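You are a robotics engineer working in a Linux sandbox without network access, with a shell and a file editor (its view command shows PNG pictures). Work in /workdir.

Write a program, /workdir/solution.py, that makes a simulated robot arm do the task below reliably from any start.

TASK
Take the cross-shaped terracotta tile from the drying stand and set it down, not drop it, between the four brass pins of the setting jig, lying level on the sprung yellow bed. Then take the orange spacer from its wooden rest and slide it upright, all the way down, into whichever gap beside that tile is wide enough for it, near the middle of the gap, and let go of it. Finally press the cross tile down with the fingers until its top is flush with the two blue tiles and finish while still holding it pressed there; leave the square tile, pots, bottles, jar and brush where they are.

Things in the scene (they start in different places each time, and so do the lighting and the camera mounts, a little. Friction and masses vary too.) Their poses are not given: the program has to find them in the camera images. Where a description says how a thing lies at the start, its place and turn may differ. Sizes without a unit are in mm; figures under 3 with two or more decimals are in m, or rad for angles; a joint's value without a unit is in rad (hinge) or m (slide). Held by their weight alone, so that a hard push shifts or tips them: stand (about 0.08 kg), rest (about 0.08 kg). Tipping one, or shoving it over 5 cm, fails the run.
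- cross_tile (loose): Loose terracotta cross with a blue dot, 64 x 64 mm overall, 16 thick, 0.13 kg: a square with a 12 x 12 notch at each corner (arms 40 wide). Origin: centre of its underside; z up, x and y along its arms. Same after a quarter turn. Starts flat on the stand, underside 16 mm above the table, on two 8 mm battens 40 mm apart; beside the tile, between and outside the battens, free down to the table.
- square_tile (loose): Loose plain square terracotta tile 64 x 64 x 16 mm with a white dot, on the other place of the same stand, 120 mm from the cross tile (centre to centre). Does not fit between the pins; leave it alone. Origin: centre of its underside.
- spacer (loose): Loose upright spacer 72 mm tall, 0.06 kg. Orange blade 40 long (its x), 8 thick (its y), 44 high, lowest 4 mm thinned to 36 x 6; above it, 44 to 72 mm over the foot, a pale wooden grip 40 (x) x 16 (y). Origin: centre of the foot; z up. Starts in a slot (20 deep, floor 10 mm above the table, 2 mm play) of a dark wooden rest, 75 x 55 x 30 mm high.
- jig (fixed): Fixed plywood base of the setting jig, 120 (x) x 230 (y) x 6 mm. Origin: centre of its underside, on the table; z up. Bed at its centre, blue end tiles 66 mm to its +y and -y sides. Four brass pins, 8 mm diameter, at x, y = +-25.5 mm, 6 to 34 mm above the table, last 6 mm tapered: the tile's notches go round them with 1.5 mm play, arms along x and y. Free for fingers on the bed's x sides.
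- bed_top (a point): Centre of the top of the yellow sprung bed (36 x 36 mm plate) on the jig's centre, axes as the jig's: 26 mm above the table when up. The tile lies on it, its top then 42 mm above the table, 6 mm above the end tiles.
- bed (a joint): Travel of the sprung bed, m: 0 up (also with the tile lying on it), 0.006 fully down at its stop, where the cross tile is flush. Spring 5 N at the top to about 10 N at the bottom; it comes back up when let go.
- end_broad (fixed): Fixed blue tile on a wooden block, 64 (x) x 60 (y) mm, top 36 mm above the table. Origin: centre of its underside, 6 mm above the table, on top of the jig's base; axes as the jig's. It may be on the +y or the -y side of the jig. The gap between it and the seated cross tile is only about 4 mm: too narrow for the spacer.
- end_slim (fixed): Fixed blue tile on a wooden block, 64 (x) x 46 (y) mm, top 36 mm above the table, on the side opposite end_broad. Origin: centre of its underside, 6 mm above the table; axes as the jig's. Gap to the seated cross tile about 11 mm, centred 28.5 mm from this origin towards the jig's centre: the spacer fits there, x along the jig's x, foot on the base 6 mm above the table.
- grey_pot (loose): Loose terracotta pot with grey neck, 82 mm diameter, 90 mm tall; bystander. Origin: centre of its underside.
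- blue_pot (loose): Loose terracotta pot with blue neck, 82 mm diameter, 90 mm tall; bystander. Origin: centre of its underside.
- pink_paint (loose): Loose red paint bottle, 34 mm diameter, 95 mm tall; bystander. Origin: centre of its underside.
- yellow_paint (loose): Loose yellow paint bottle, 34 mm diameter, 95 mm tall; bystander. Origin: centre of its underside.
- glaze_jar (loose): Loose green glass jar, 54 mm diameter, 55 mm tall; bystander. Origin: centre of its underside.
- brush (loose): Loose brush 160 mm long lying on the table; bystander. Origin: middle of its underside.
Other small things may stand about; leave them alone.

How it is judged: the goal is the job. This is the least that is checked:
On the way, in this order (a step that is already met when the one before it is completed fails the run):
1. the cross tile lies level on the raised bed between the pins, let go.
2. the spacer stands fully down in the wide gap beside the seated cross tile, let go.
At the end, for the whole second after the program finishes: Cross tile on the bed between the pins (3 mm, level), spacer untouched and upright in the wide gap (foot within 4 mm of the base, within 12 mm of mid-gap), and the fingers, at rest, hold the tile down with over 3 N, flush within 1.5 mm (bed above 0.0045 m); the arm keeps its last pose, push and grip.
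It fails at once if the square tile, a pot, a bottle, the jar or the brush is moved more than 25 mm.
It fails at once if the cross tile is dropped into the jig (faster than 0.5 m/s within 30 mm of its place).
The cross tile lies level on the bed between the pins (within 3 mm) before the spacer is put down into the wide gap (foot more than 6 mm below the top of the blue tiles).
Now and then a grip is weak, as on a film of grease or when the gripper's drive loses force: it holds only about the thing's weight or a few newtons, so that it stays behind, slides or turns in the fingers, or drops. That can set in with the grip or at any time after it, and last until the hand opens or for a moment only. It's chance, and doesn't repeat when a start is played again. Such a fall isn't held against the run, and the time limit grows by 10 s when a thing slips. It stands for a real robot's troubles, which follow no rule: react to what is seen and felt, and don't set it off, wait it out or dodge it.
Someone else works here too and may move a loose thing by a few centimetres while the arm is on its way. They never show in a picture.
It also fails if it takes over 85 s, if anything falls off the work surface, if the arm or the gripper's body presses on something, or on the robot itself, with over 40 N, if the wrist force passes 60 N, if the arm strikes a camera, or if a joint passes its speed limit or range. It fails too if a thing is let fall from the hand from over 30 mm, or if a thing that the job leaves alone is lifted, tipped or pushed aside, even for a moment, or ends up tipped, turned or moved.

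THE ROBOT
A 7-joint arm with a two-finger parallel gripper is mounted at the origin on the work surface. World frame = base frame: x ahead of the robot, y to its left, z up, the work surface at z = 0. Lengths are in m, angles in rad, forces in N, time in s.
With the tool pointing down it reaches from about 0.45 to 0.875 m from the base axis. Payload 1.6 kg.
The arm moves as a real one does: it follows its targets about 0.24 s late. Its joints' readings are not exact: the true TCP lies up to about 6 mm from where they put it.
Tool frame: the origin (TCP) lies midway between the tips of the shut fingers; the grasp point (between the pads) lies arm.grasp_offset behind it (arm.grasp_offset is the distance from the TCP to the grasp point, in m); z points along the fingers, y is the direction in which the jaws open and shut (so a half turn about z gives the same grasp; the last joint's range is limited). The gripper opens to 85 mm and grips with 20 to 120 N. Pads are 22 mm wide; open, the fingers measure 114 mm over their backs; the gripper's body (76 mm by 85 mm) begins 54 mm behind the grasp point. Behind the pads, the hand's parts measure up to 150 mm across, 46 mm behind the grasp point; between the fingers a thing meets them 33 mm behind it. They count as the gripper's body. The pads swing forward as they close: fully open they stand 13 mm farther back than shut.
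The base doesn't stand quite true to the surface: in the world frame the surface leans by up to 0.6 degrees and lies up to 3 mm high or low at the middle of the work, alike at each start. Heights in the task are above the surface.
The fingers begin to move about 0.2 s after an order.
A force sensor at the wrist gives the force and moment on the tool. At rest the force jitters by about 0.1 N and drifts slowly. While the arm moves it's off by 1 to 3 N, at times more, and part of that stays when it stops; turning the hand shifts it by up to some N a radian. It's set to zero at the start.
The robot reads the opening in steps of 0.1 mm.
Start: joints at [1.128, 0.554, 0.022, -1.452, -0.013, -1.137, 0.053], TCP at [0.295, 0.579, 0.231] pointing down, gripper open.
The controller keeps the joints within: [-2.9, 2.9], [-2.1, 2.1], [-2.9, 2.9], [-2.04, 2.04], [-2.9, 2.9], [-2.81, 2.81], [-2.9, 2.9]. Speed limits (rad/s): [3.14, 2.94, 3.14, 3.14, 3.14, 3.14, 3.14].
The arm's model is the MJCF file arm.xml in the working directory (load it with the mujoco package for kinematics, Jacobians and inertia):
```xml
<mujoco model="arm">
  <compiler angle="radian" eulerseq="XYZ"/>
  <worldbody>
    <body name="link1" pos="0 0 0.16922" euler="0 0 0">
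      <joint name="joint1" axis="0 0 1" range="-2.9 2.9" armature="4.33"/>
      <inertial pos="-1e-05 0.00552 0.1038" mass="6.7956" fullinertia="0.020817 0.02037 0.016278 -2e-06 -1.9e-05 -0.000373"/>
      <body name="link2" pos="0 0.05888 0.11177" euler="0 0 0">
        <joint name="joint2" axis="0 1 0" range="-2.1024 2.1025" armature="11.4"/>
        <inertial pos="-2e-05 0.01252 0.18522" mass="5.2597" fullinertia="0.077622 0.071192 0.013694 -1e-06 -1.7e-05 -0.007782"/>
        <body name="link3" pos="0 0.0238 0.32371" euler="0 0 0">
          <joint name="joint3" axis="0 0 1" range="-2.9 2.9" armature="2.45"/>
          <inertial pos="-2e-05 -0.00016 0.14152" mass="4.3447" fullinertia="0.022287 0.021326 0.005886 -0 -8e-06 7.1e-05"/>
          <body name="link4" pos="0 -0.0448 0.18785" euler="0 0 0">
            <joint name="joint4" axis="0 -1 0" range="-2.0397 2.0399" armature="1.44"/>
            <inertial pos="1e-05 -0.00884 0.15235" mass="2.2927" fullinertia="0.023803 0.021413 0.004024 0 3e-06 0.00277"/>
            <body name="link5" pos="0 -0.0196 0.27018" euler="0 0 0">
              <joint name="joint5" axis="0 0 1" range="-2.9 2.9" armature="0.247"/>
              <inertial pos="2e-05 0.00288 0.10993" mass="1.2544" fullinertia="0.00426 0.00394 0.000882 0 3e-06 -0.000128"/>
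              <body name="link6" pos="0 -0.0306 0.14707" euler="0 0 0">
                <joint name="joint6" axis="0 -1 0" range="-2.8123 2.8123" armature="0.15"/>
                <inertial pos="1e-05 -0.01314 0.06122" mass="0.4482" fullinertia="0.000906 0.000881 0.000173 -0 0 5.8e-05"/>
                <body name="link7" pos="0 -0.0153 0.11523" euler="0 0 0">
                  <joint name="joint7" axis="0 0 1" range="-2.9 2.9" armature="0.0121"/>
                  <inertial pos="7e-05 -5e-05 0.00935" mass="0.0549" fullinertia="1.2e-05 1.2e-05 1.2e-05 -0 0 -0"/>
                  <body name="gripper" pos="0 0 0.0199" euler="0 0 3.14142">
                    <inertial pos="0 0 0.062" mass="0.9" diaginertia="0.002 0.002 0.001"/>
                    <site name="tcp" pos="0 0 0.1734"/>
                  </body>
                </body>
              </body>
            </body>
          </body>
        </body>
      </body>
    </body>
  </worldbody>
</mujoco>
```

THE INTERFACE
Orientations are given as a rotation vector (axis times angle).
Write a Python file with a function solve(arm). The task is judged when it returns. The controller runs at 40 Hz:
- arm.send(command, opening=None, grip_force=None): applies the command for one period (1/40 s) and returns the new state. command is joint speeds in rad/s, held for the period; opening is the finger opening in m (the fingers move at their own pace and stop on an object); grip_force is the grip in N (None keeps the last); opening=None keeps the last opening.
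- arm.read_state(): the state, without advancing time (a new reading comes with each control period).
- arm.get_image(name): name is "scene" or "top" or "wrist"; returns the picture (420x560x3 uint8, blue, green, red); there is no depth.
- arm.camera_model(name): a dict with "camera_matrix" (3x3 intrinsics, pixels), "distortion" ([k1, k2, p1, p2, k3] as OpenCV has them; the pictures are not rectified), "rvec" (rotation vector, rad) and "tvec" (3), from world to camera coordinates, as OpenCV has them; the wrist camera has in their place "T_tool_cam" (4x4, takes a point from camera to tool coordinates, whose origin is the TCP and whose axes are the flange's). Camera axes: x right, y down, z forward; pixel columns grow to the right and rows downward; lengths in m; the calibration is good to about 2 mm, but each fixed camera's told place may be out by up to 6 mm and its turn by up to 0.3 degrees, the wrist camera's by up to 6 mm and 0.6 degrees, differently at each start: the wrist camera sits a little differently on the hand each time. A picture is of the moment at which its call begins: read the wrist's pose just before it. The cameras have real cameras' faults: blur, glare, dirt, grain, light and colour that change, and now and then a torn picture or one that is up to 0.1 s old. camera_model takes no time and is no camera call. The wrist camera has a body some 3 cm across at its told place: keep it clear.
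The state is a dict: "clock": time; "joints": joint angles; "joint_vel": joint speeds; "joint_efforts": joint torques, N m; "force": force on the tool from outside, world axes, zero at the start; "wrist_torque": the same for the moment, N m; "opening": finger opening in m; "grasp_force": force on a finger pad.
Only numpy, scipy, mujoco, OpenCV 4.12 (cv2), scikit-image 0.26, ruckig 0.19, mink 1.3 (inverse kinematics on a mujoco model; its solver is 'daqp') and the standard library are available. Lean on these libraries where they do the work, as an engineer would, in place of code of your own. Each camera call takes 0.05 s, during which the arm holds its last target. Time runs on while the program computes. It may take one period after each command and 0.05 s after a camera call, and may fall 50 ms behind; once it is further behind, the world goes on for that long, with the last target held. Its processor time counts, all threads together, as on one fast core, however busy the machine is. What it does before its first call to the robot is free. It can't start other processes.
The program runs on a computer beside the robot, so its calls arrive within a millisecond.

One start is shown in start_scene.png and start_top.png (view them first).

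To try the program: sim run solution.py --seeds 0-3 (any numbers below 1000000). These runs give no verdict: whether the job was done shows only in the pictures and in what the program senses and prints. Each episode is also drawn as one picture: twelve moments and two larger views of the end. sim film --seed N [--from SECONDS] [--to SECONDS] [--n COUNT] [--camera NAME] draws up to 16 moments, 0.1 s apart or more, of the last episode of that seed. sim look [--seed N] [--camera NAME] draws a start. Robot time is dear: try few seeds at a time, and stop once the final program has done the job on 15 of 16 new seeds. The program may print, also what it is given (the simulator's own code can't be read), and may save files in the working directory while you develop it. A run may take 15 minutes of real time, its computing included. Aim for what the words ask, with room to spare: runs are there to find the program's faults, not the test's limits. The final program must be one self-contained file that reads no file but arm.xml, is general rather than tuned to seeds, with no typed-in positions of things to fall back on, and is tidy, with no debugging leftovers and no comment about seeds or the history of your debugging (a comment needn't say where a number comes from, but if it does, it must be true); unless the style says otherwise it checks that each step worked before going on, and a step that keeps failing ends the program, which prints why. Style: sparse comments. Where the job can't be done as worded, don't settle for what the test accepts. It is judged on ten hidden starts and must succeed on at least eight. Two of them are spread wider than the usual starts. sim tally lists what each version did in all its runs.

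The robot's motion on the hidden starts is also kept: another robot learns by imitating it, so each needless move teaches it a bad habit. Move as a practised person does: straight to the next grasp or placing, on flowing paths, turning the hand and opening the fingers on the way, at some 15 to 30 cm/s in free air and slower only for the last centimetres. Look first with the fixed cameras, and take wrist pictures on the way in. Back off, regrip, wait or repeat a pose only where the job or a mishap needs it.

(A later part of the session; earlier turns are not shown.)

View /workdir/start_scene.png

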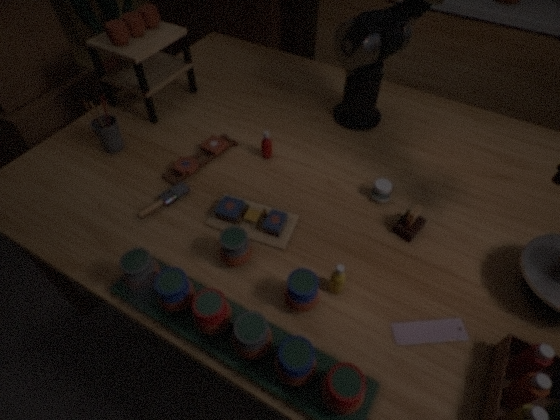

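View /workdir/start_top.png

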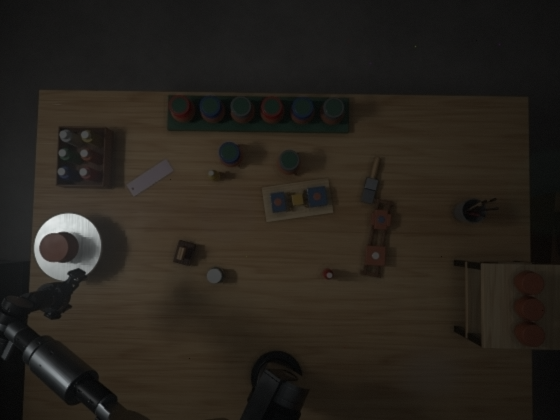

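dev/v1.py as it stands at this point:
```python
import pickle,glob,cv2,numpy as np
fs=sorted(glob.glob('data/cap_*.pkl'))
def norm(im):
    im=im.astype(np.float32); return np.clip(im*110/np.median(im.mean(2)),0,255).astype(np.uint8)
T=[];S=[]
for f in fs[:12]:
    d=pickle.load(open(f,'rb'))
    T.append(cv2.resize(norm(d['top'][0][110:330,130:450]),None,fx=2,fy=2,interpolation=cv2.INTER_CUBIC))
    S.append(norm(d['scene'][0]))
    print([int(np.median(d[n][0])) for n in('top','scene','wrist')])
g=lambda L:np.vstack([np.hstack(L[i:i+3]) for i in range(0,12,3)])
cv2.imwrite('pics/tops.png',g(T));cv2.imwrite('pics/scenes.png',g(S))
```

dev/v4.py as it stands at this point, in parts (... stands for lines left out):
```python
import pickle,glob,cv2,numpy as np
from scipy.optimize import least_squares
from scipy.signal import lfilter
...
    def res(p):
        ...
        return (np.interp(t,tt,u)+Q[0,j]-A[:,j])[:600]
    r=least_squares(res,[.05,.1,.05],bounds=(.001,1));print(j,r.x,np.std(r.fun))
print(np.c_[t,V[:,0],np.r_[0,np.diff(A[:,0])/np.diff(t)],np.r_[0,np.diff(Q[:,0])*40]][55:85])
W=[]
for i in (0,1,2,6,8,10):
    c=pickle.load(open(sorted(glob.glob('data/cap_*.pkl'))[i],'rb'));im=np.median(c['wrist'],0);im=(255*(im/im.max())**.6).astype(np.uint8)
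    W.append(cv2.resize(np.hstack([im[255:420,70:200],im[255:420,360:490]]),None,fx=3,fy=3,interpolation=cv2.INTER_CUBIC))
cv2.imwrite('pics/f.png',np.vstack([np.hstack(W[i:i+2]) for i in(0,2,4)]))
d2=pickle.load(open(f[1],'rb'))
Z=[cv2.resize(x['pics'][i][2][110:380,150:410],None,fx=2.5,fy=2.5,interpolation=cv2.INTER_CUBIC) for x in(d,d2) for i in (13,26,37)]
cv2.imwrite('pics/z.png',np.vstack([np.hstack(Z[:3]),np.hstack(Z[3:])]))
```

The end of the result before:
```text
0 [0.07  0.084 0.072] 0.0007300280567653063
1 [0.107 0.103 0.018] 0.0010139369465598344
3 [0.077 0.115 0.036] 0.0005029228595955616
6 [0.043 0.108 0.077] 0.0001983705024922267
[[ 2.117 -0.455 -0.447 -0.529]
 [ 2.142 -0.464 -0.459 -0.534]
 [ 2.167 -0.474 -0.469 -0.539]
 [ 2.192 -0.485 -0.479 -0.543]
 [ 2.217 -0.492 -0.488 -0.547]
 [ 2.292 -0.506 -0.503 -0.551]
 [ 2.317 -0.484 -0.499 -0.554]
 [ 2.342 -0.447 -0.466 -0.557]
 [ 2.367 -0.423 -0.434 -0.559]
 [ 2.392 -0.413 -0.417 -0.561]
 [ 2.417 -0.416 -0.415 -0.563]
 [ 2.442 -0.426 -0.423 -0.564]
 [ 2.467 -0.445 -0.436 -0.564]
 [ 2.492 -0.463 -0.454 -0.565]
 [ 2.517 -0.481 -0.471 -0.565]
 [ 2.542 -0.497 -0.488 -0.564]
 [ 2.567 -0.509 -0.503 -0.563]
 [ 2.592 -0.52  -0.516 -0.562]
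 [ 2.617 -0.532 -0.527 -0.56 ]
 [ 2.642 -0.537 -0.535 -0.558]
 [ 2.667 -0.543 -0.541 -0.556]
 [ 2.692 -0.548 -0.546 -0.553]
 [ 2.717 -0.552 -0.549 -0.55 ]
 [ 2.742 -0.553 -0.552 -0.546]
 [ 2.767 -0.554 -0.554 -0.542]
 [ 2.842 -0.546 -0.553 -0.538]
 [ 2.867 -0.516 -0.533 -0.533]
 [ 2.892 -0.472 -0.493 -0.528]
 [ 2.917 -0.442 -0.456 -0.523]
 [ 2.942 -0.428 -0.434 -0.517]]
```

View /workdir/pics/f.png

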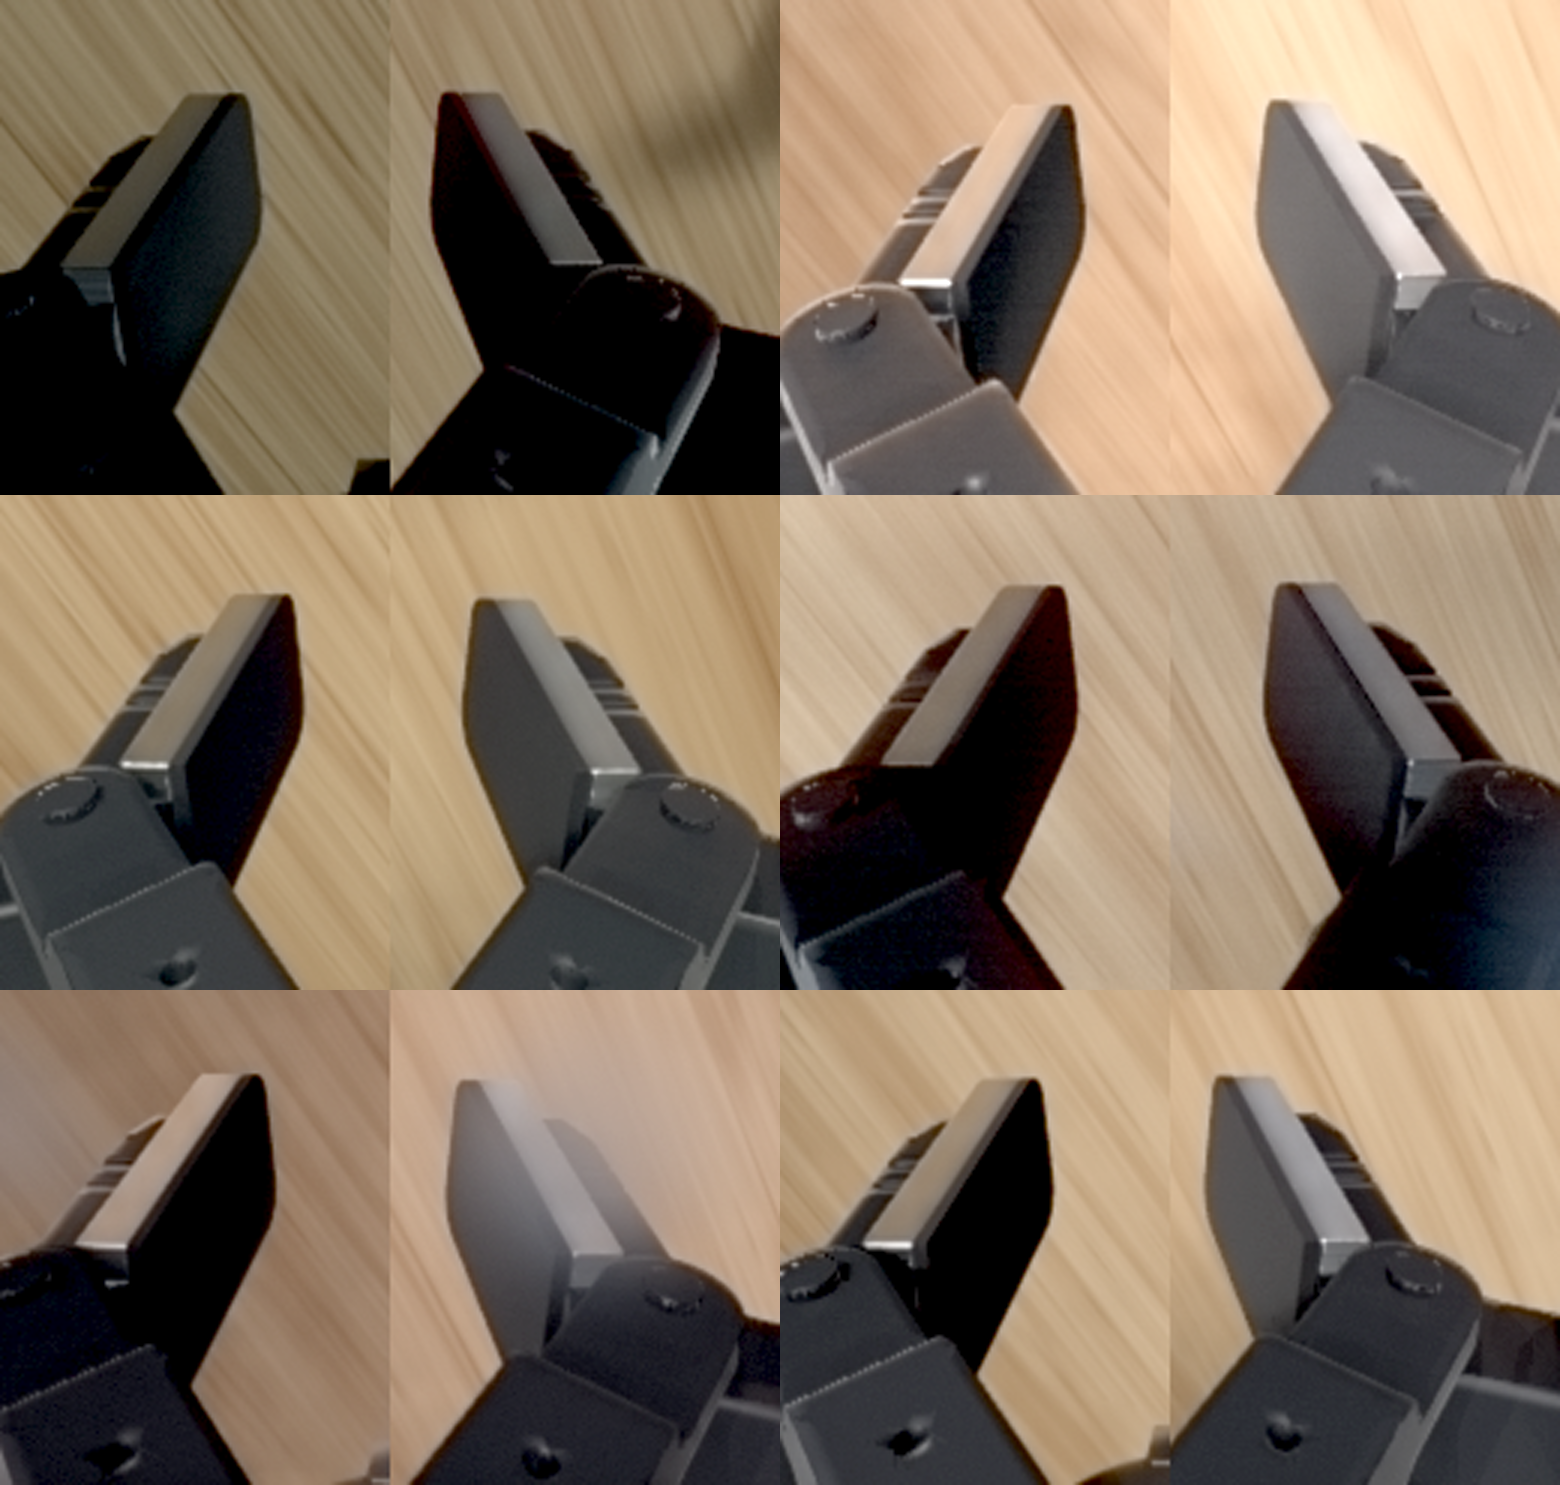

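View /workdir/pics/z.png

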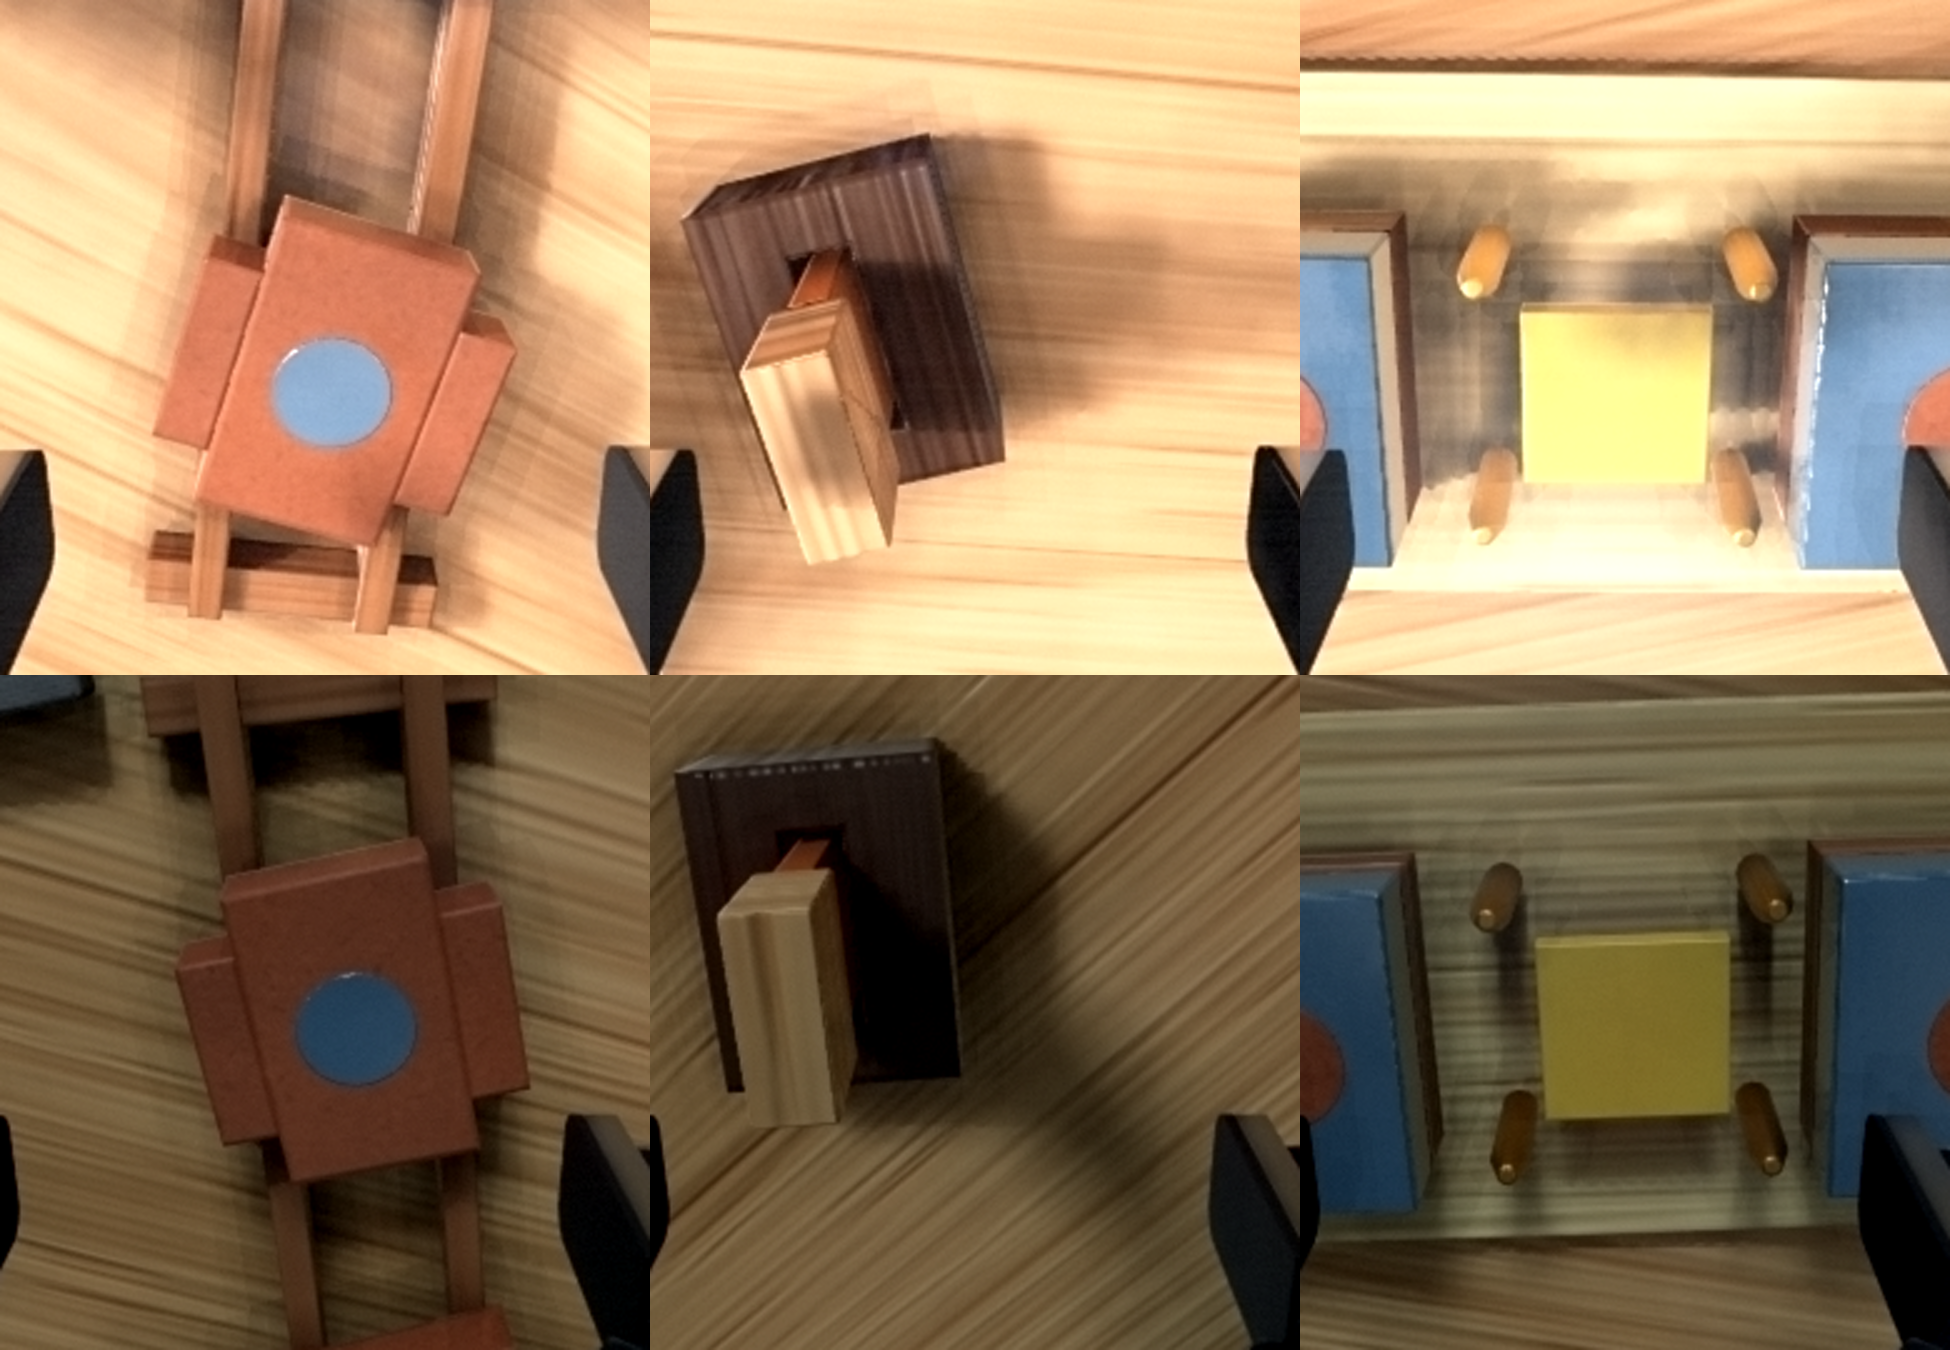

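```bash
cd /workdir; cat > dev/vision.py <<'E'
"""Seat the cross tile in the jig, slide the spacer into the wide gap, press the tile flush."""
from collections import deque, namedtuple
from itertools import product

import cv2
import mink
import mujoco
import numpy as np
import ruckig
from scipy.spatial.transform import Rotation

cv2.setNumThreads(1)
MM = 1e-3
DEG = np.pi / 180
DT = 1 / 40


# ---------------------------------------------------------------- geometry

def frame(position=(0, 0, 0), rotvec=(0, 0, 0)):
    T = np.eye(4)
    T[:3, :3] = cv2.Rodrigues(np.array(rotvec, float))[0]
    T[:3, 3] = position
    return T


def turn(yaw):
    return frame(rotvec=(0, 0, yaw))


def turned(T, yaw):
    """T turned about the vertical through its own origin."""
    out = turn(yaw) @ T
    out[:3, 3] = T[:3, 3]
    return out


def apply(T, points):
    return points @ T[:3, :3].T + T[:3, 3]


def wrap(angle, period=2 * np.pi):
    return (angle + period / 2) % period - period / 2


def heading(T):
    """Yaw of a frame, taken from its y axis so that a pitch about y does not change it."""
    return np.arctan2(-T[0, 1], T[1, 1])


def lean(T):
    return np.arccos(np.clip(T[2, 2], -1, 1))


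inv = np.linalg.inv


# ---------------------------------------------------------------- models of the things

WOOD, PLY, SHADE = (105, 150, 190), (115, 165, 190), (60, 90, 110)
TERRA, BLUE, YELLOW = (65, 85, 165), (165, 110, 70), (65, 185, 215)
DARK, PALE, ORANGE = (35, 38, 55), (125, 170, 210), (30, 90, 200)
OPPONENT = np.array([[.2, .2, .2], [0, -1, 1], [1, -.5, -.5]], np.float32)
DARKER, REDDER, BLUER, YELLOWER, ANY = (-1, 0, 0), (0, 1, 0), (0, 0, 1), (0, 0, -1), (0, 0, 0)
CORNERS = np.array(list(product((-1, 1), repeat=3)), float)

# Sizes in mm. `edges` names those worth fitting; `inside` is how a part differs from its surround.
Box = namedtuple('Box', 'size centre colour edges inside', defaults=(None, '', ANY))
Dot = namedtuple('Dot', 'radius centre colour inside')
Edges = namedtuple('Edges', 'point tangent out face_a face_b crease inside owner')


def edge_samples(box, owner):
    half, centre = np.array(box.size) / 2, np.array(box.centre, float)
    for along, sa, sb in product(range(3), (-1, 1), (-1, 1)):
        a, b = [k for k in range(3) if k != along]
        top = b == 2 and sb > 0
        if not (top and box.edges or 'all' in box.edges):
            continue
        tangent, face_a, face_b = np.eye(3)[along], sa * np.eye(3)[a], sb * np.eye(3)[b]
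        reach = half[along] - 2
        for s in np.linspace(-reach, reach, int(np.clip(reach / 1.2, 3, 24))):
            point = centre + half * (face_a + face_b) + s * tangent
            yield (point * MM, tangent, face_a + face_b, face_a, face_b,
                   'creases' in box.edges, box.inside, owner)


def dot_samples(dot):
    for a in np.arange(40) * np.pi / 20:
        out = np.array([np.cos(a), np.sin(a), 0])
        yield ((dot.centre + dot.radius * out) * MM, (-out[1], out[0], 0), out, (0, 0, 1),
               (0, 0, -1), False, dot.inside, -1)


class Shape:
    """Boxes and dots in painting order; `radius` (mm) bounds the part that is matched."""

    def __init__(self, boxes, dots=(), radius=0, period=2 * np.pi):
        self.boxes, self.dots, self.radius, self.period = boxes, dots, radius * MM, period
        self.centres = np.array([b.centre for b in boxes]) * MM
        self.halves = np.array([b.size for b in boxes]) * MM / 2
        self.corners = self.centres[:, None] + self.halves[:, None] * CORNERS
        rows = [r for i, b in enumerate(boxes) for r in edge_samples(b, i)]
        rows += [r for d in dots for r in dot_samples(d)]
        self.edges = Edges(*map(np.array, zip(*rows))) if rows else None

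    def hides(self, eye, points, margin):
        """Which of the boxes lie between the eye and each point, all in the shape's frame."""
        ray = (points - eye)[:, None] + 1e-12
        near = (self.centres - self.halves - margin - eye) / ray
        far = (self.centres + self.halves + margin - eye) / ray
        enter, leave = np.minimum(near, far).max(2), np.maximum(near, far).min(2)
        return (enter < leave) & (enter < 1) & (leave > 0)


TILE = Shape([Box((40, 12, 16), (0, 26, 8), TERRA, 'top creases'),
              Box((40, 12, 16), (0, -26, 8), TERRA, 'top creases'),
              Box((64, 40, 16), (0, 0, 8), TERRA, 'top creases')],
             [Dot(12, (0, 0, 16.3), BLUE, BLUER)], radius=42, period=np.pi / 2)
# The jig's frame is taken with the slim tile, and so the wide gap, on +y.
JIG = Shape([Box((120, 230, 6), (0, 0, 3), PLY),
             Box((56, 80, .1), (0, 3, 6), SHADE),
             Box((36, 36, 3), (0, 0, 24.5), YELLOW, 'top', YELLOWER),
             Box((64, 46, 30), (0, 66, 21), BLUE, 'top', BLUER),
             Box((64, 60, 30), (0, -66, 21), BLUE, 'top', BLUER)],
            [Dot(13, (0, 66, 36.3), TERRA, YELLOWER), Dot(13, (0, -66, 36.3), TERRA, YELLOWER)],
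            radius=105)
SPACER = Shape([Box((40, 8, 40), (0, 0, 24), ORANGE, 'all', REDDER),
                Box((40, 16, 28), (0, 0, 58), PALE, 'all creases')], radius=55, period=np.pi)
REST = Shape([Box((75, 55, 30), (0, 0, 15), DARK, 'all', DARKER),
              Box((40, 8, 24), (0, 0, 42), ORANGE),
              Box((40, 16, 28), (0, 0, 68), PALE)], radius=62, period=np.pi)


def tip_setback(opening):
    """How far the fingertips stand behind the TCP: each pad swings on a 57.5 mm link."""
    return 0.0572 - np.sqrt(0.0575 ** 2 - (opening / 2 - 0.0057) ** 2)


def fingers(opening):
    y, tip = opening / 2 / MM, -tip_setback(opening) / MM
    return Shape([b for s in (-1, 1) for b in (Box((22, 14, 40), (0, s * (y + 7), tip - 20)),
                                               Box((36, 70, 50), (0, s * (y + 27), tip - 63)))])


def pad_outline(opening):
    """The tips and the far edges of the pads' inner faces, as the wrist camera sees them."""
    tip, rows = -tip_setback(opening), []
    for s in (-1, 1):
        y = s * opening / 2
        runs = (([(x, y, tip) for x in np.linspace(-7, 7, 12) * MM], (1, 0, 0), (0, 0, 1)),
                ([(-11 * MM, y, tip - z) for z in np.linspace(5, 22, 14) * MM], (0, 0, 1), (-1, 0, 0)))
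        rows += [(p, tangent, out, out, out, True, DARKER, -1) for points, tangent, out in runs for p in points]
    return Edges(*map(np.array, zip(*rows)))


# ---------------------------------------------------------------- vision

class Camera:
    def __init__(self, model):
        self.K = np.array(model['camera_matrix'])
        self.maps = cv2.initUndistortRectifyMap(self.K, np.array(model['distortion']), None, self.K,
                                                (560, 420), cv2.CV_32FC1)
        if 'T_tool_cam' in model:
            self.mount = np.array(model['T_tool_cam'])
        else:
            self.mount = inv(frame(model['tvec'], model['rvec']))

    def view(self, image, carrier=np.eye(4)):
        image = cv2.remap(image.astype(np.float32), *self.maps, cv2.INTER_LINEAR,
                          borderMode=cv2.BORDER_REPLICATE)
        return View(cv2.transform(image, OPPONENT), self.K, carrier @ self.mount)


class View:
    """An undistorted picture in opponent colours, and where it was taken from."""

    def __init__(self, image, K, pose):
        self.image, self.K, self.pose = image, K, pose
        self.eye = pose[:3, 3]
        self.P = K @ inv(pose)[:3]

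    def project(self, points):
        h = points @ self.P[:, :3].T + self.P[:, 3]
        return h[:, :2] / h[:, 2:]

    def plan(self, centre, cells, step):
        """The picture as a map of the level plane through `centre`, 2 * cells + 1 wide."""
        x, y, z = centre
        H = self.P @ [[step, 0, x - cells * step], [0, step, y - cells * step], [0, 0, z], [0, 0, 1]]
        return cv2.warpPerspective(self.image, H, (2 * cells + 1,) * 2,
                                   flags=cv2.INTER_LINEAR | cv2.WARP_INVERSE_MAP,
                                   borderMode=cv2.BORDER_REPLICATE)


def cast(points, eye, centre, cells, step):
    """Where points fall, seen from the eye, in a map such as View.plan makes."""
    on_plane = eye + (points - eye) * (centre[2] - eye[2]) / (points[..., 2:] - eye[2])
    return (on_plane - centre)[..., :2] / step + cells


def paint(shape, pose, eye, centre, step):
    cells, fine = int(shape.radius / step), 3
    canvas = np.empty((fine * (2 * cells + 1),) * 2 + (3,), np.uint8)
    cv2.rectangle(canvas, (0, 0), canvas.shape[:2], WOOD, -1)

    def fill(pixels, colour):
        fixed = np.round(((pixels + .5) * fine - .5) * 16).astype(np.int32)
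        cv2.fillConvexPoly(canvas, cv2.convexHull(fixed), colour, shift=4)

    upper = np.argsort(CORNERS @ pose[2, :3])[4:]
    for box, pixels in zip(shape.boxes, cast(apply(pose, shape.corners), eye, centre, cells, step)):
        fill(pixels, SHADE if box.colour == BLUE else [.7 * c for c in box.colour])
        fill(pixels[upper], box.colour)
    if shape.dots:
        rims = apply(pose, shape.edges.point[shape.edges.owner < 0]).reshape(len(shape.dots), -1, 3)
        for dot, pixels in zip(shape.dots, cast(rims, eye, centre, cells, step)):
            fill(pixels, dot.colour)
    small = cv2.resize(canvas, (2 * cells + 1,) * 2, interpolation=cv2.INTER_AREA)
    return cv2.GaussianBlur(cv2.transform(small.astype(np.float32), OPPONENT), (3, 3), .6)


def middle(shape, pose):
    """The point on which a shape's templates are centred."""
    corners = apply(pose, shape.corners)
    return np.append(corners.mean((0, 1))[:2], corners[..., 2].max(1).mean())


def match(view, shape, pose, reach, yaws, step, screens=()):
    """Best correlation within `reach` of a pose and over trial turns, and the pose that gives it."""
    centre, slide = middle(shape, pose), int(reach / step)
    cells = int(shape.radius / step) + slide
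    plan = view.plan(centre, cells, step)
    if screens:
        hidden = np.zeros(plan.shape[:2], np.uint8)
        for screen, at in screens:
            for pixels in cast(apply(at, screen.corners), view.eye, centre, cells, step):
                cv2.fillConvexPoly(hidden, cv2.convexHull(pixels.round().astype(np.int32)), 1)
        plan[hidden > 0] = cv2.mean(plan, 1 - hidden)[:3]
    best = (-1, pose)
    for yaw in yaws:
        trial = frame(centre) @ turn(yaw) @ frame(-centre) @ pose
        scores = cv2.matchTemplate(plan, paint(shape, trial, view.eye, centre, step), cv2.TM_CCOEFF_NORMED)
        _, score, _, (i, j) = cv2.minMaxLoc(scores)
        if score > best[0]:
            best = (score, frame(((i - slide) * step, (j - slide) * step, 0)) @ trial)
    return best


def survey(view, shape, pose):
    """Search the whole work area for a shape that lies as in `pose`, wherever and however turned."""
    step, cells = 6 * MM, 115
    centre = np.array([.55, 0, middle(shape, pose)[2]])
    pose = frame(centre - middle(shape, pose)) @ pose
    plan = view.plan(centre, cells, step)[:, 40:-40]
    yaws = np.arange(0, shape.period, 15 * DEG)
    trials = [frame(centre) @ turn(yaw) @ frame(-centre) @ pose for yaw in yaws]
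    scores = np.array([cv2.matchTemplate(plan, paint(shape, t, centre + (0, 0, 10), centre, step),
                                         cv2.TM_CCOEFF_NORMED) for t in trials])
    peaks, slide = scores.max(0), cells - int(shape.radius / step)
    found = []
    for _ in range(5):
        _, _, _, (i, j) = cv2.minMaxLoc(peaks)
        cv2.circle(peaks, (i, j), 8, -1, -1)
        guess = frame(((i + 40 - slide) * step, (j - slide) * step, 0)) @ trials[scores[:, j, i].argmax()]
        turns = (0, np.pi) if shape is JIG else yaws
        found.append(match(view, shape, guess, 18 * MM, turns, 3 * MM))
    guess = max(found, key=lambda f: f[0])[1]
    turns = np.arange(-9, 10, 3) * DEG
    return match(view, shape, guess, 8 * MM, np.r_[turns, turns + np.pi] if shape is JIG else turns, 2 * MM)


def visible_edges(view, shape, pose, screens):
    e = shape.edges
    eye = apply(inv(pose), view.eye)
    sight = eye - e.point
    sight /= np.linalg.norm(sight, axis=1, keepdims=True)
    a, b = (sight * e.face_a).sum(1), (sight * e.face_b).sum(1)
    low, high = np.minimum(a, b), np.maximum(a, b)
    keep = (low < .01) & (high > .05) | e.crease & (low > .12)
    behind = shape.hides(eye, e.point, .6 * MM)
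    keep &= (e.owner < 0) | ~(behind & (np.arange(len(shape.boxes)) != e.owner[:, None])).any(1)
    for screen, at in screens:
        keep &= ~screen.hides(apply(inv(at), view.eye), apply(inv(at) @ pose, e.point), 2 * MM).any(1)
    pixels = view.project(apply(pose, e.point))
    keep &= ((pixels > 8) & (pixels < (551, 411))).all(1)
    return Edges(*(column[keep] for column in e))


def find_steps(view, edges, pose, width):
    """Look along each edge sample's normal for a step in colour: (pixel, normal, trust)."""
    pixel = view.project(apply(pose, edges.point))
    along = view.project(apply(pose, edges.point + MM * edges.tangent)) - pixel
    along /= np.linalg.norm(along, axis=1, keepdims=True)
    normal = along[:, ::-1] * (1, -1)
    outward = view.project(apply(pose, edges.point + MM * edges.out)) - pixel
    normal *= np.sign((normal * outward).sum(1))[:, None]
    offsets = np.arange(-width - 2, width + 3)
    line = pixel[:, None] + offsets[:, None] * normal[:, None]
    profile = sum(cv2.remap(view.image, (line + s * along[:, None]).astype(np.float32), None, cv2.INTER_LINEAR)
                  for s in (-1.5, 0, 1.5)) / 3
    change = profile[:, :-2] - profile[:, 2:]
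    level = profile[..., :1].mean(1, keepdims=True) + 6
    strength = np.linalg.norm(change, axis=2) / level[..., 0]
    relative = profile / (profile[..., :1] + 6)
    relative[..., 0] = profile[..., 0] / level[..., 0]
    agrees = ((relative[:, :-2] - relative[:, 2:]) * edges.inside[:, None]).sum(2) >= 0
    before, here, after = strength[:, :-2], strength[:, 1:-1], strength[:, 2:]
    merit = np.sqrt(here) * (here >= before) * (here >= after) * agrees[:, 1:-1]
    merit *= np.exp(-.5 * (offsets[2:-2] / width) ** 2)
    rows, k = np.arange(len(pixel)), merit.argmax(1)
    before, here, after = before[rows, k], here[rows, k], after[rows, k]
    shift = k - width + np.clip(.5 * (after - before) / (2 * here - before - after + 1e-9), -.5, .5)
    return pixel + shift[:, None] * normal, normal, (merit[rows, k] > 0) * np.clip(here / .15, 0, 1)


def fit_edges(view, edges, pose, prior, slack, widths=(7, 4, 2)):
    """Refine a pose on the picture's edges; `slack` is the spread allowed about the prior, in its axes.

    Returns the share of edge samples that fit, and the pose.
    """
    if len(edges.point) < 20:
        return 0, pose
    x = np.append((inv(prior) @ pose)[:3, 3], Rotation.from_matrix((inv(prior) @ pose)[:3, :3]).as_rotvec())
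    stiffness = np.diag(1 / np.square(slack))
    for width in widths:
        target, normal, trust = find_steps(view, edges, pose, width)
        for scale in (width, width / 2, max(width / 4, .6), max(width / 6, .6)):
            world = apply(pose, edges.point)
            pixel = view.project(world)
            error = ((target - pixel) * normal).sum(1)
            depth = world @ view.P[2, :3] + view.P[2, 3]
            pull = (normal @ view.P[:2, :3] - (normal * pixel).sum(1)[:, None] * view.P[2, :3]) / depth[:, None]
            pull = pull @ prior[:3, :3]
            J = np.hstack([pull, np.cross((world - pose[:3, 3]) @ prior[:3, :3], pull)])
            weight = trust / (1 + (error / scale) ** 2) ** 2
            x += np.linalg.solve(J.T @ (J * weight[:, None]) + stiffness, J.T @ (weight * error) - stiffness @ x)
            pose = prior @ frame(x[:3], x[3:])
    return np.mean(trust * (np.abs(error) < 1.2)), pose


def fit(view, shape, pose, slack, screens=(), prior=None, widths=(7, 4, 2)):
    return fit_edges(view, visible_edges(view, shape, pose, screens), pose,
                     pose if prior is None else prior, slack, widths)


def fit_mount(camera, image, opening):
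    """Find the wrist camera's true mount from where the fingers appear: (quality, mount)."""
    view, outline = camera.view(image), pad_outline(opening)
    slack = np.array([5 * MM] * 3 + [.2 * DEG, .2 * DEG, .5 * DEG])
    starts = [frame((x * MM, y * MM, 0)) for x in (-4, 0, 4) for y in (-3, 3)]
    quality, hand = max((fit_edges(view, outline, s, np.eye(4), slack, (12, 6, 3, 2)) for s in starts),
                        key=lambda f: f[0])
    return quality, inv(hand) @ camera.mount
E
cat > dev/t1.py <<'E'
import sys,pickle,glob,time;sys.path.insert(0,'dev')
from vision import *
np.set_printoptions(precision=2,suppress=True,linewidth=200)
def show(T): return np.r_[T[:3,3]*1e3,Rotation.from_matrix(T[:3,:3]).as_euler('xyz',degrees=True)]
W=[]
for i,f in enumerate(sorted(glob.glob('data/cap_*.pkl'))):
    d=pickle.load(open(f,'rb'));c=Camera(d['top_m']);v=c.view(np.mean(d['top'][:2],0));t=time.time();o=[]
    for s,z in((JIG,0),(TILE,.016),(REST,0)):
        sc,T=survey(v,s,frame((0,0,z)));o+=[round(sc,2),show(T)[[0,1,5]].round()]
    print(i,*o,round(time.time()-t,2))
    c=Camera(d['wrist_m'])
    for im in d['wrist'][:2]:
        t=time.time();q,M=fit_mount(c,im,d['st']['opening']);print('    ',round(q,2),show(M@inv(c.mount)),round(time.time()-t,3))
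    u=cv2.remap(im,*c.maps,cv2.INTER_LINEAR);u=cv2.resize((255*(u/u.max())**.6).astype(np.uint8),None,fx=3,fy=3);c.mount=M
    for p in c.view(im).project(pad_outline(d['st']['opening']).point): cv2.circle(u,tuple(((p+.5)*3-.5).round().astype(int)),1,(0,255,0),-1)
    W.append(np.hstack([u[780:1200,330:570],u[780:1200,1110:1350]]))
cv2.imwrite('pics/f.png',np.vstack([np.hstack(W[i:i+4]) for i in(0,4,8)]))
E
python dev/t1.py
```

View /workdir/pics/f.png

```text
0 0.86 [438.  71.  12.] 0.7 [ 619. -222.  111.] 0.77 [505. 360. 141.] 0.61
     1.0 [ 2.21  5.    0.68 -0.03 -0.    0.19] 0.038
     1.0 [ 2.21  4.99  0.68 -0.03 -0.01  0.19] 0.035
1 0.86 [521.  12. -15.] 0.7 [ 337. -264.   24.] 0.63 [ 568. -650. -138.] 0.6
     1.0 [ 3.12 -0.86  1.42 -0.09 -0.    0.43] 0.037
     1.0 [ 3.11 -0.85  1.43 -0.09 -0.    0.43] 0.037
2 0.86 [620.  47. -12.] 0.73 [ 541. -375.   51.] 0.66 [ 571. -654. -126.] 0.6
     1.0 [ 4.49  0.09 -1.17  0.05 -0.   -0.29] 0.034
     1.0 [ 4.49  0.08 -1.17  0.05 -0.   -0.3 ] 0.034
3 0.89 [517. -28.  -3.] 0.71 [ 587. -291.  126.] 0.62 [514. -93.  87.] 0.57
     1.0 [-0.95  0.92 -5.06 -0.05  0.    0.36] 0.032
     1.0 [-0.95  0.92 -5.06 -0.05  0.    0.36] 0.036
4 0.83 [592.  -8.  -3.] 0.64 [ 374. -386.   78.] 0.62 [ 561. -650. -150.] 0.6
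     1.0 [-4.06 -0.5  -3.12  0.02  0.   -0.19] 0.037
     1.0 [-4.06 -0.5  -3.11  0.02  0.   -0.19] 0.033
5 0.85 [523.  86.   3.] 0.67 [ 497. -176.   72.] 0.62 [518. 149. 180.] 0.59
     1.0 [-0.39  0.8   2.   -0.05  0.    0.2 ] 0.043
     1.0 [-0.39  0.81  2.   -0.05  0.    0.2 ] 0.038
6 0.84 [ 613.   88. -177.] 0.61 [ 388. -256.   60.] 0.79 [ 585.  276. -174.] 0.47
     1.0 [-0.01 -0.85  3.85 -0.05 -0.    0.29] 0.022
     1.0 [-0.01 -0.85  3.84 -0.05 -0.    0.28] 0.021
7 0.91 [575.   6.  -9.] 0.67 [ 430. -330.   96.] 0.73 [ 409.  428. -174.] 0.46
     1.0 [ 0.2   2.57  0.87 -0.02  0.    0.22] 0.028
     1.0 [ 0.2   2.57  0.88 -0.02  0.    0.22] 0.026
8 0.89 [ 430.  -10. -171.] 0.75 [ 379. -186.   93.] 0.82 [511. 322.  -6.] 0.55
     1.0 [ 1.44  2.99  0.71  0.07 -0.   -0.38] 0.027
     1.0 [ 1.44  3.    0.71  0.07 -0.   -0.37] 0.028
9 0.88 [ 469.  -71. -177.] 0.72 [ 508. -363.   90.] 0.66 [ 568. -652. -129.] 0.49
     1.0 [ 0.08 -1.49  1.03  0.   -0.    0.01] 0.032
     1.0 [ 0.08 -1.49  1.03  0.   -0.    0.02] 0.027
10 0.88 [503. -34.  -9.] 0.74 [ 538. -303.  126.] 0.73 [499. 236. 156.] 0.41
     1.0 [ 3.65  4.79 -3.24 -0.05 -0.    0.27] 0.024
     1.0 [ 3.65  4.79 -3.24 -0.05 -0.    0.28] 0.02
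11 0.85 [545.   7. 168.] 0.64 [ 325. -294.   42.] 0.68 [ 558. -654. -126.] 0.4
     1.0 [ 4.75 -0.86 -2.24  0.06 -0.   -0.26] 0.023
     1.0 [ 4.76 -0.86 -2.24  0.06 -0.   -0.25] 0.021
12 0.88 [448. 161.  -9.] 0.66 [ 424. -348.   90.] 0.65 [ 565. -647.  168.] 0.43
     1.0 [-2.09  1.47  3.23 -0.03  0.    0.08] 0.021
     1.0 [-2.07  1.47  3.26 -0.02  0.    0.05] 0.023
13 0.89 [456.  68.  -6.] 0.72 [ 403. -220.   99.] 0.64 [ 568. -650. -141.] 0.45
     1.0 [ 0.11 -2.13  2.18  0.04 -0.   -0.17] 0.021
     1.0 [ 0.11 -2.13  2.18  0.04 -0.   -0.17] 0.022
```

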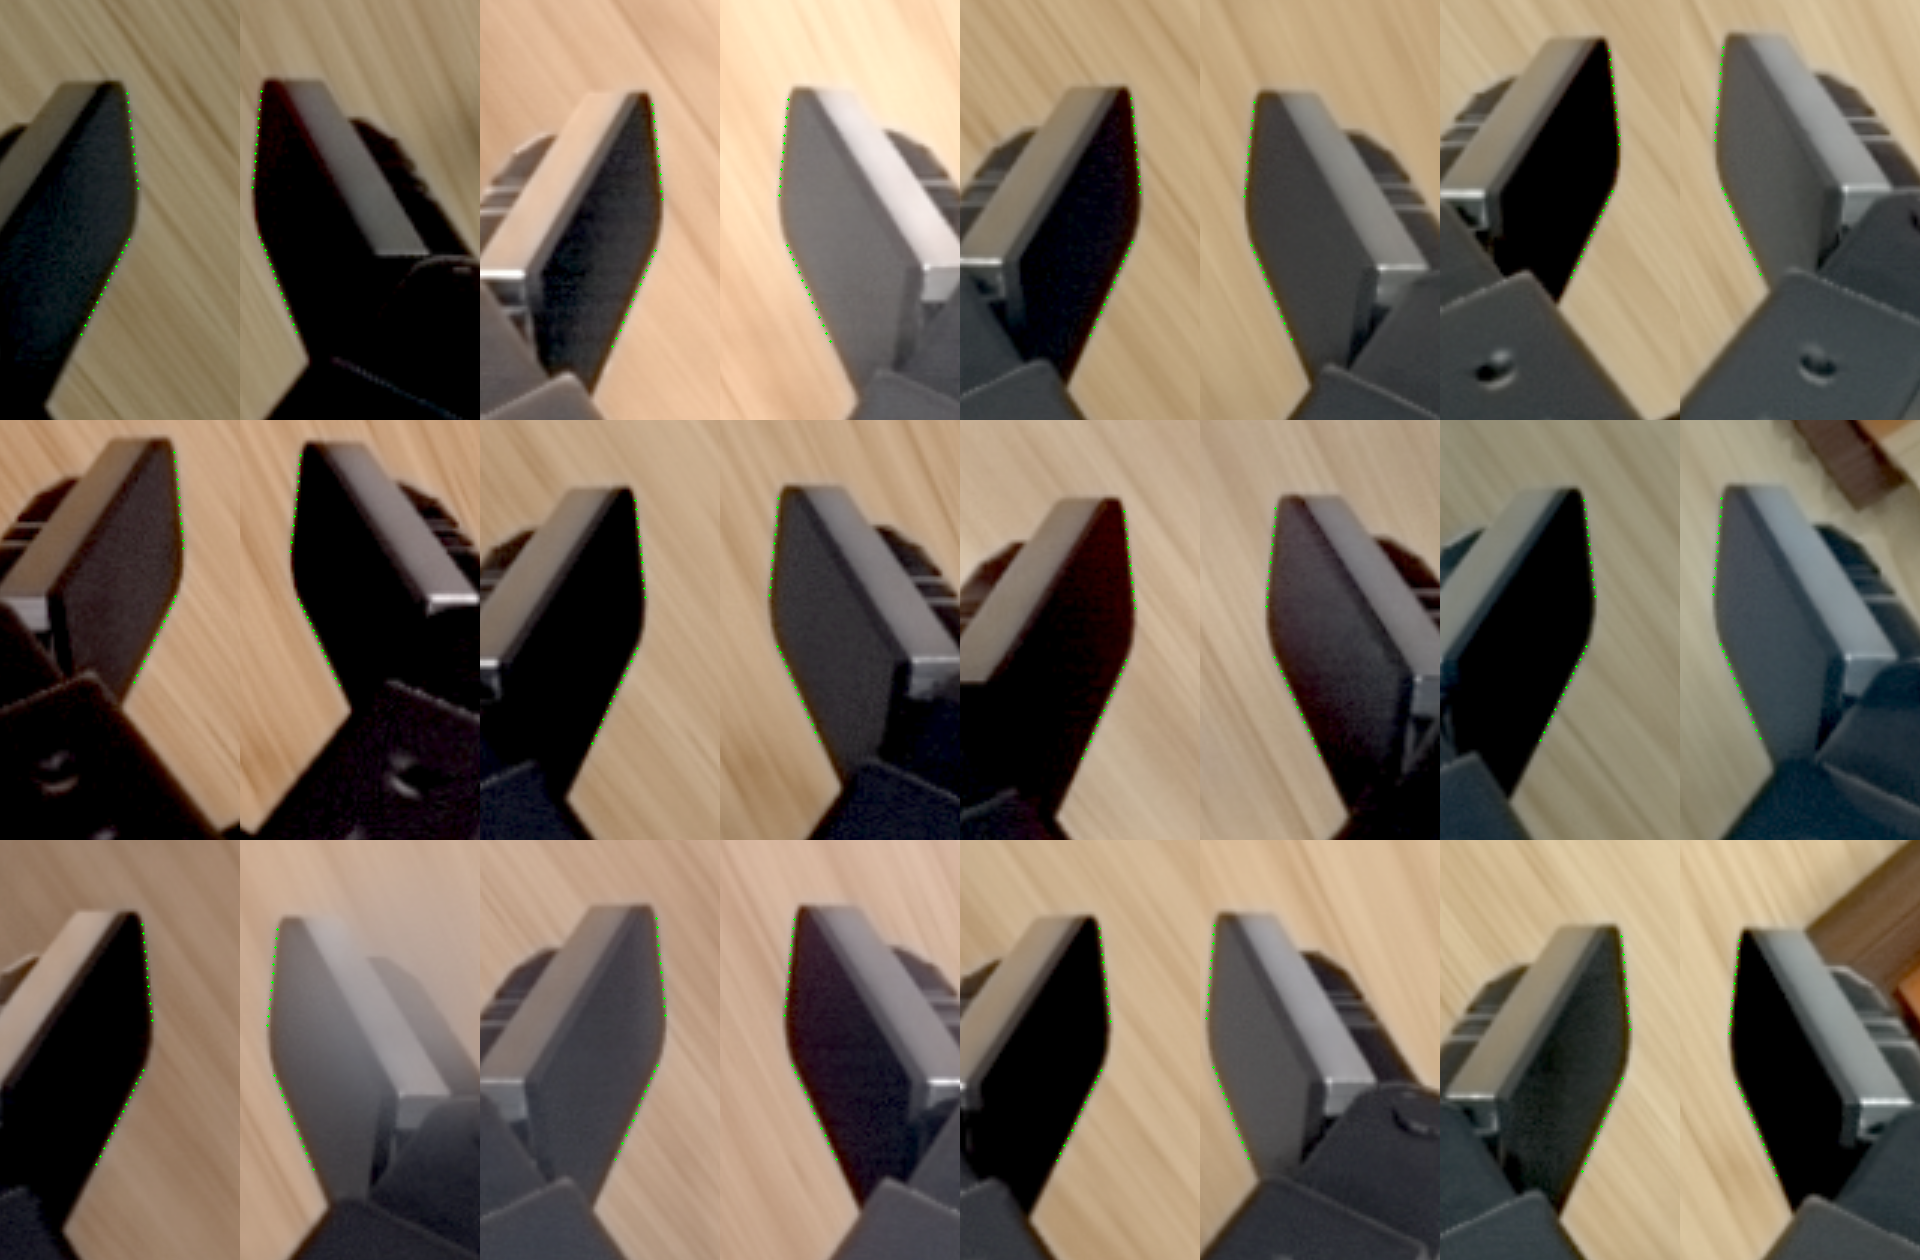

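```bash
cd /workdir; cat > dev/t2.py <<'E'
import sys,pickle,glob,time;sys.path.insert(0,'dev')
from vision import *
W=[]
INV=np.linalg.inv(OPPONENT)
for i,f in enumerate(sorted(glob.glob('data/cap_*.pkl'))):
    d=pickle.load(open(f,'rb'));c=Camera(d['top_m']);v=c.view(np.mean(d['top'][:2],0))
    r=[match(v,REST,frame((x,y,0)),.06,np.arange(0,180,10)*DEG,.002) for x in(.4,.5,.6) for y in (.25,.35,.45)]
    s,T=max(r,key=lambda a:a[0]);print(i,round(s,2),T[:3,3].round(3),round(heading(T)/DEG))
    ce=middle(REST,T);a=cv2.transform(v.plan(ce,31,.002),INV);b=cv2.transform(paint(REST,T,v.eye,ce,.002),INV)
    W.append(cv2.resize(np.vstack([a*200/a.max(),b]).clip(0,255).astype(np.uint8),None,fx=4,fy=4,interpolation=cv2.INTER_CUBIC))
cv2.imwrite('pics/f.png',np.vstack([np.hstack(W[:7]),np.hstack(W[7:])]))
E
python dev/t2.py
```

View /workdir/pics/f.png

```text
0 0.77 [0.504 0.36  0.   ] 140
1 0.69 [0.484 0.472 0.   ] 20
2 0.74 [0.558 0.352 0.   ] 160
3 0.69 [0.55  0.392 0.   ] 140
4 0.66 [0.516 0.26  0.   ] 160
5 0.4 [0.514 0.402 0.   ] 0
6 0.77 [0.584 0.276 0.   ] 10
7 0.74 [0.408 0.43  0.   ] 10
8 0.82 [0.51  0.322 0.   ] 170
9 0.62 [0.586 0.336 0.   ] 130
10 0.73 [0.498 0.236 0.   ] 160
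11 0.65 [0.39  0.376 0.   ] 20
12 0.62 [0.632 0.242 0.   ] 160
13 0.73 [0.554 0.246 0.   ] 0
```

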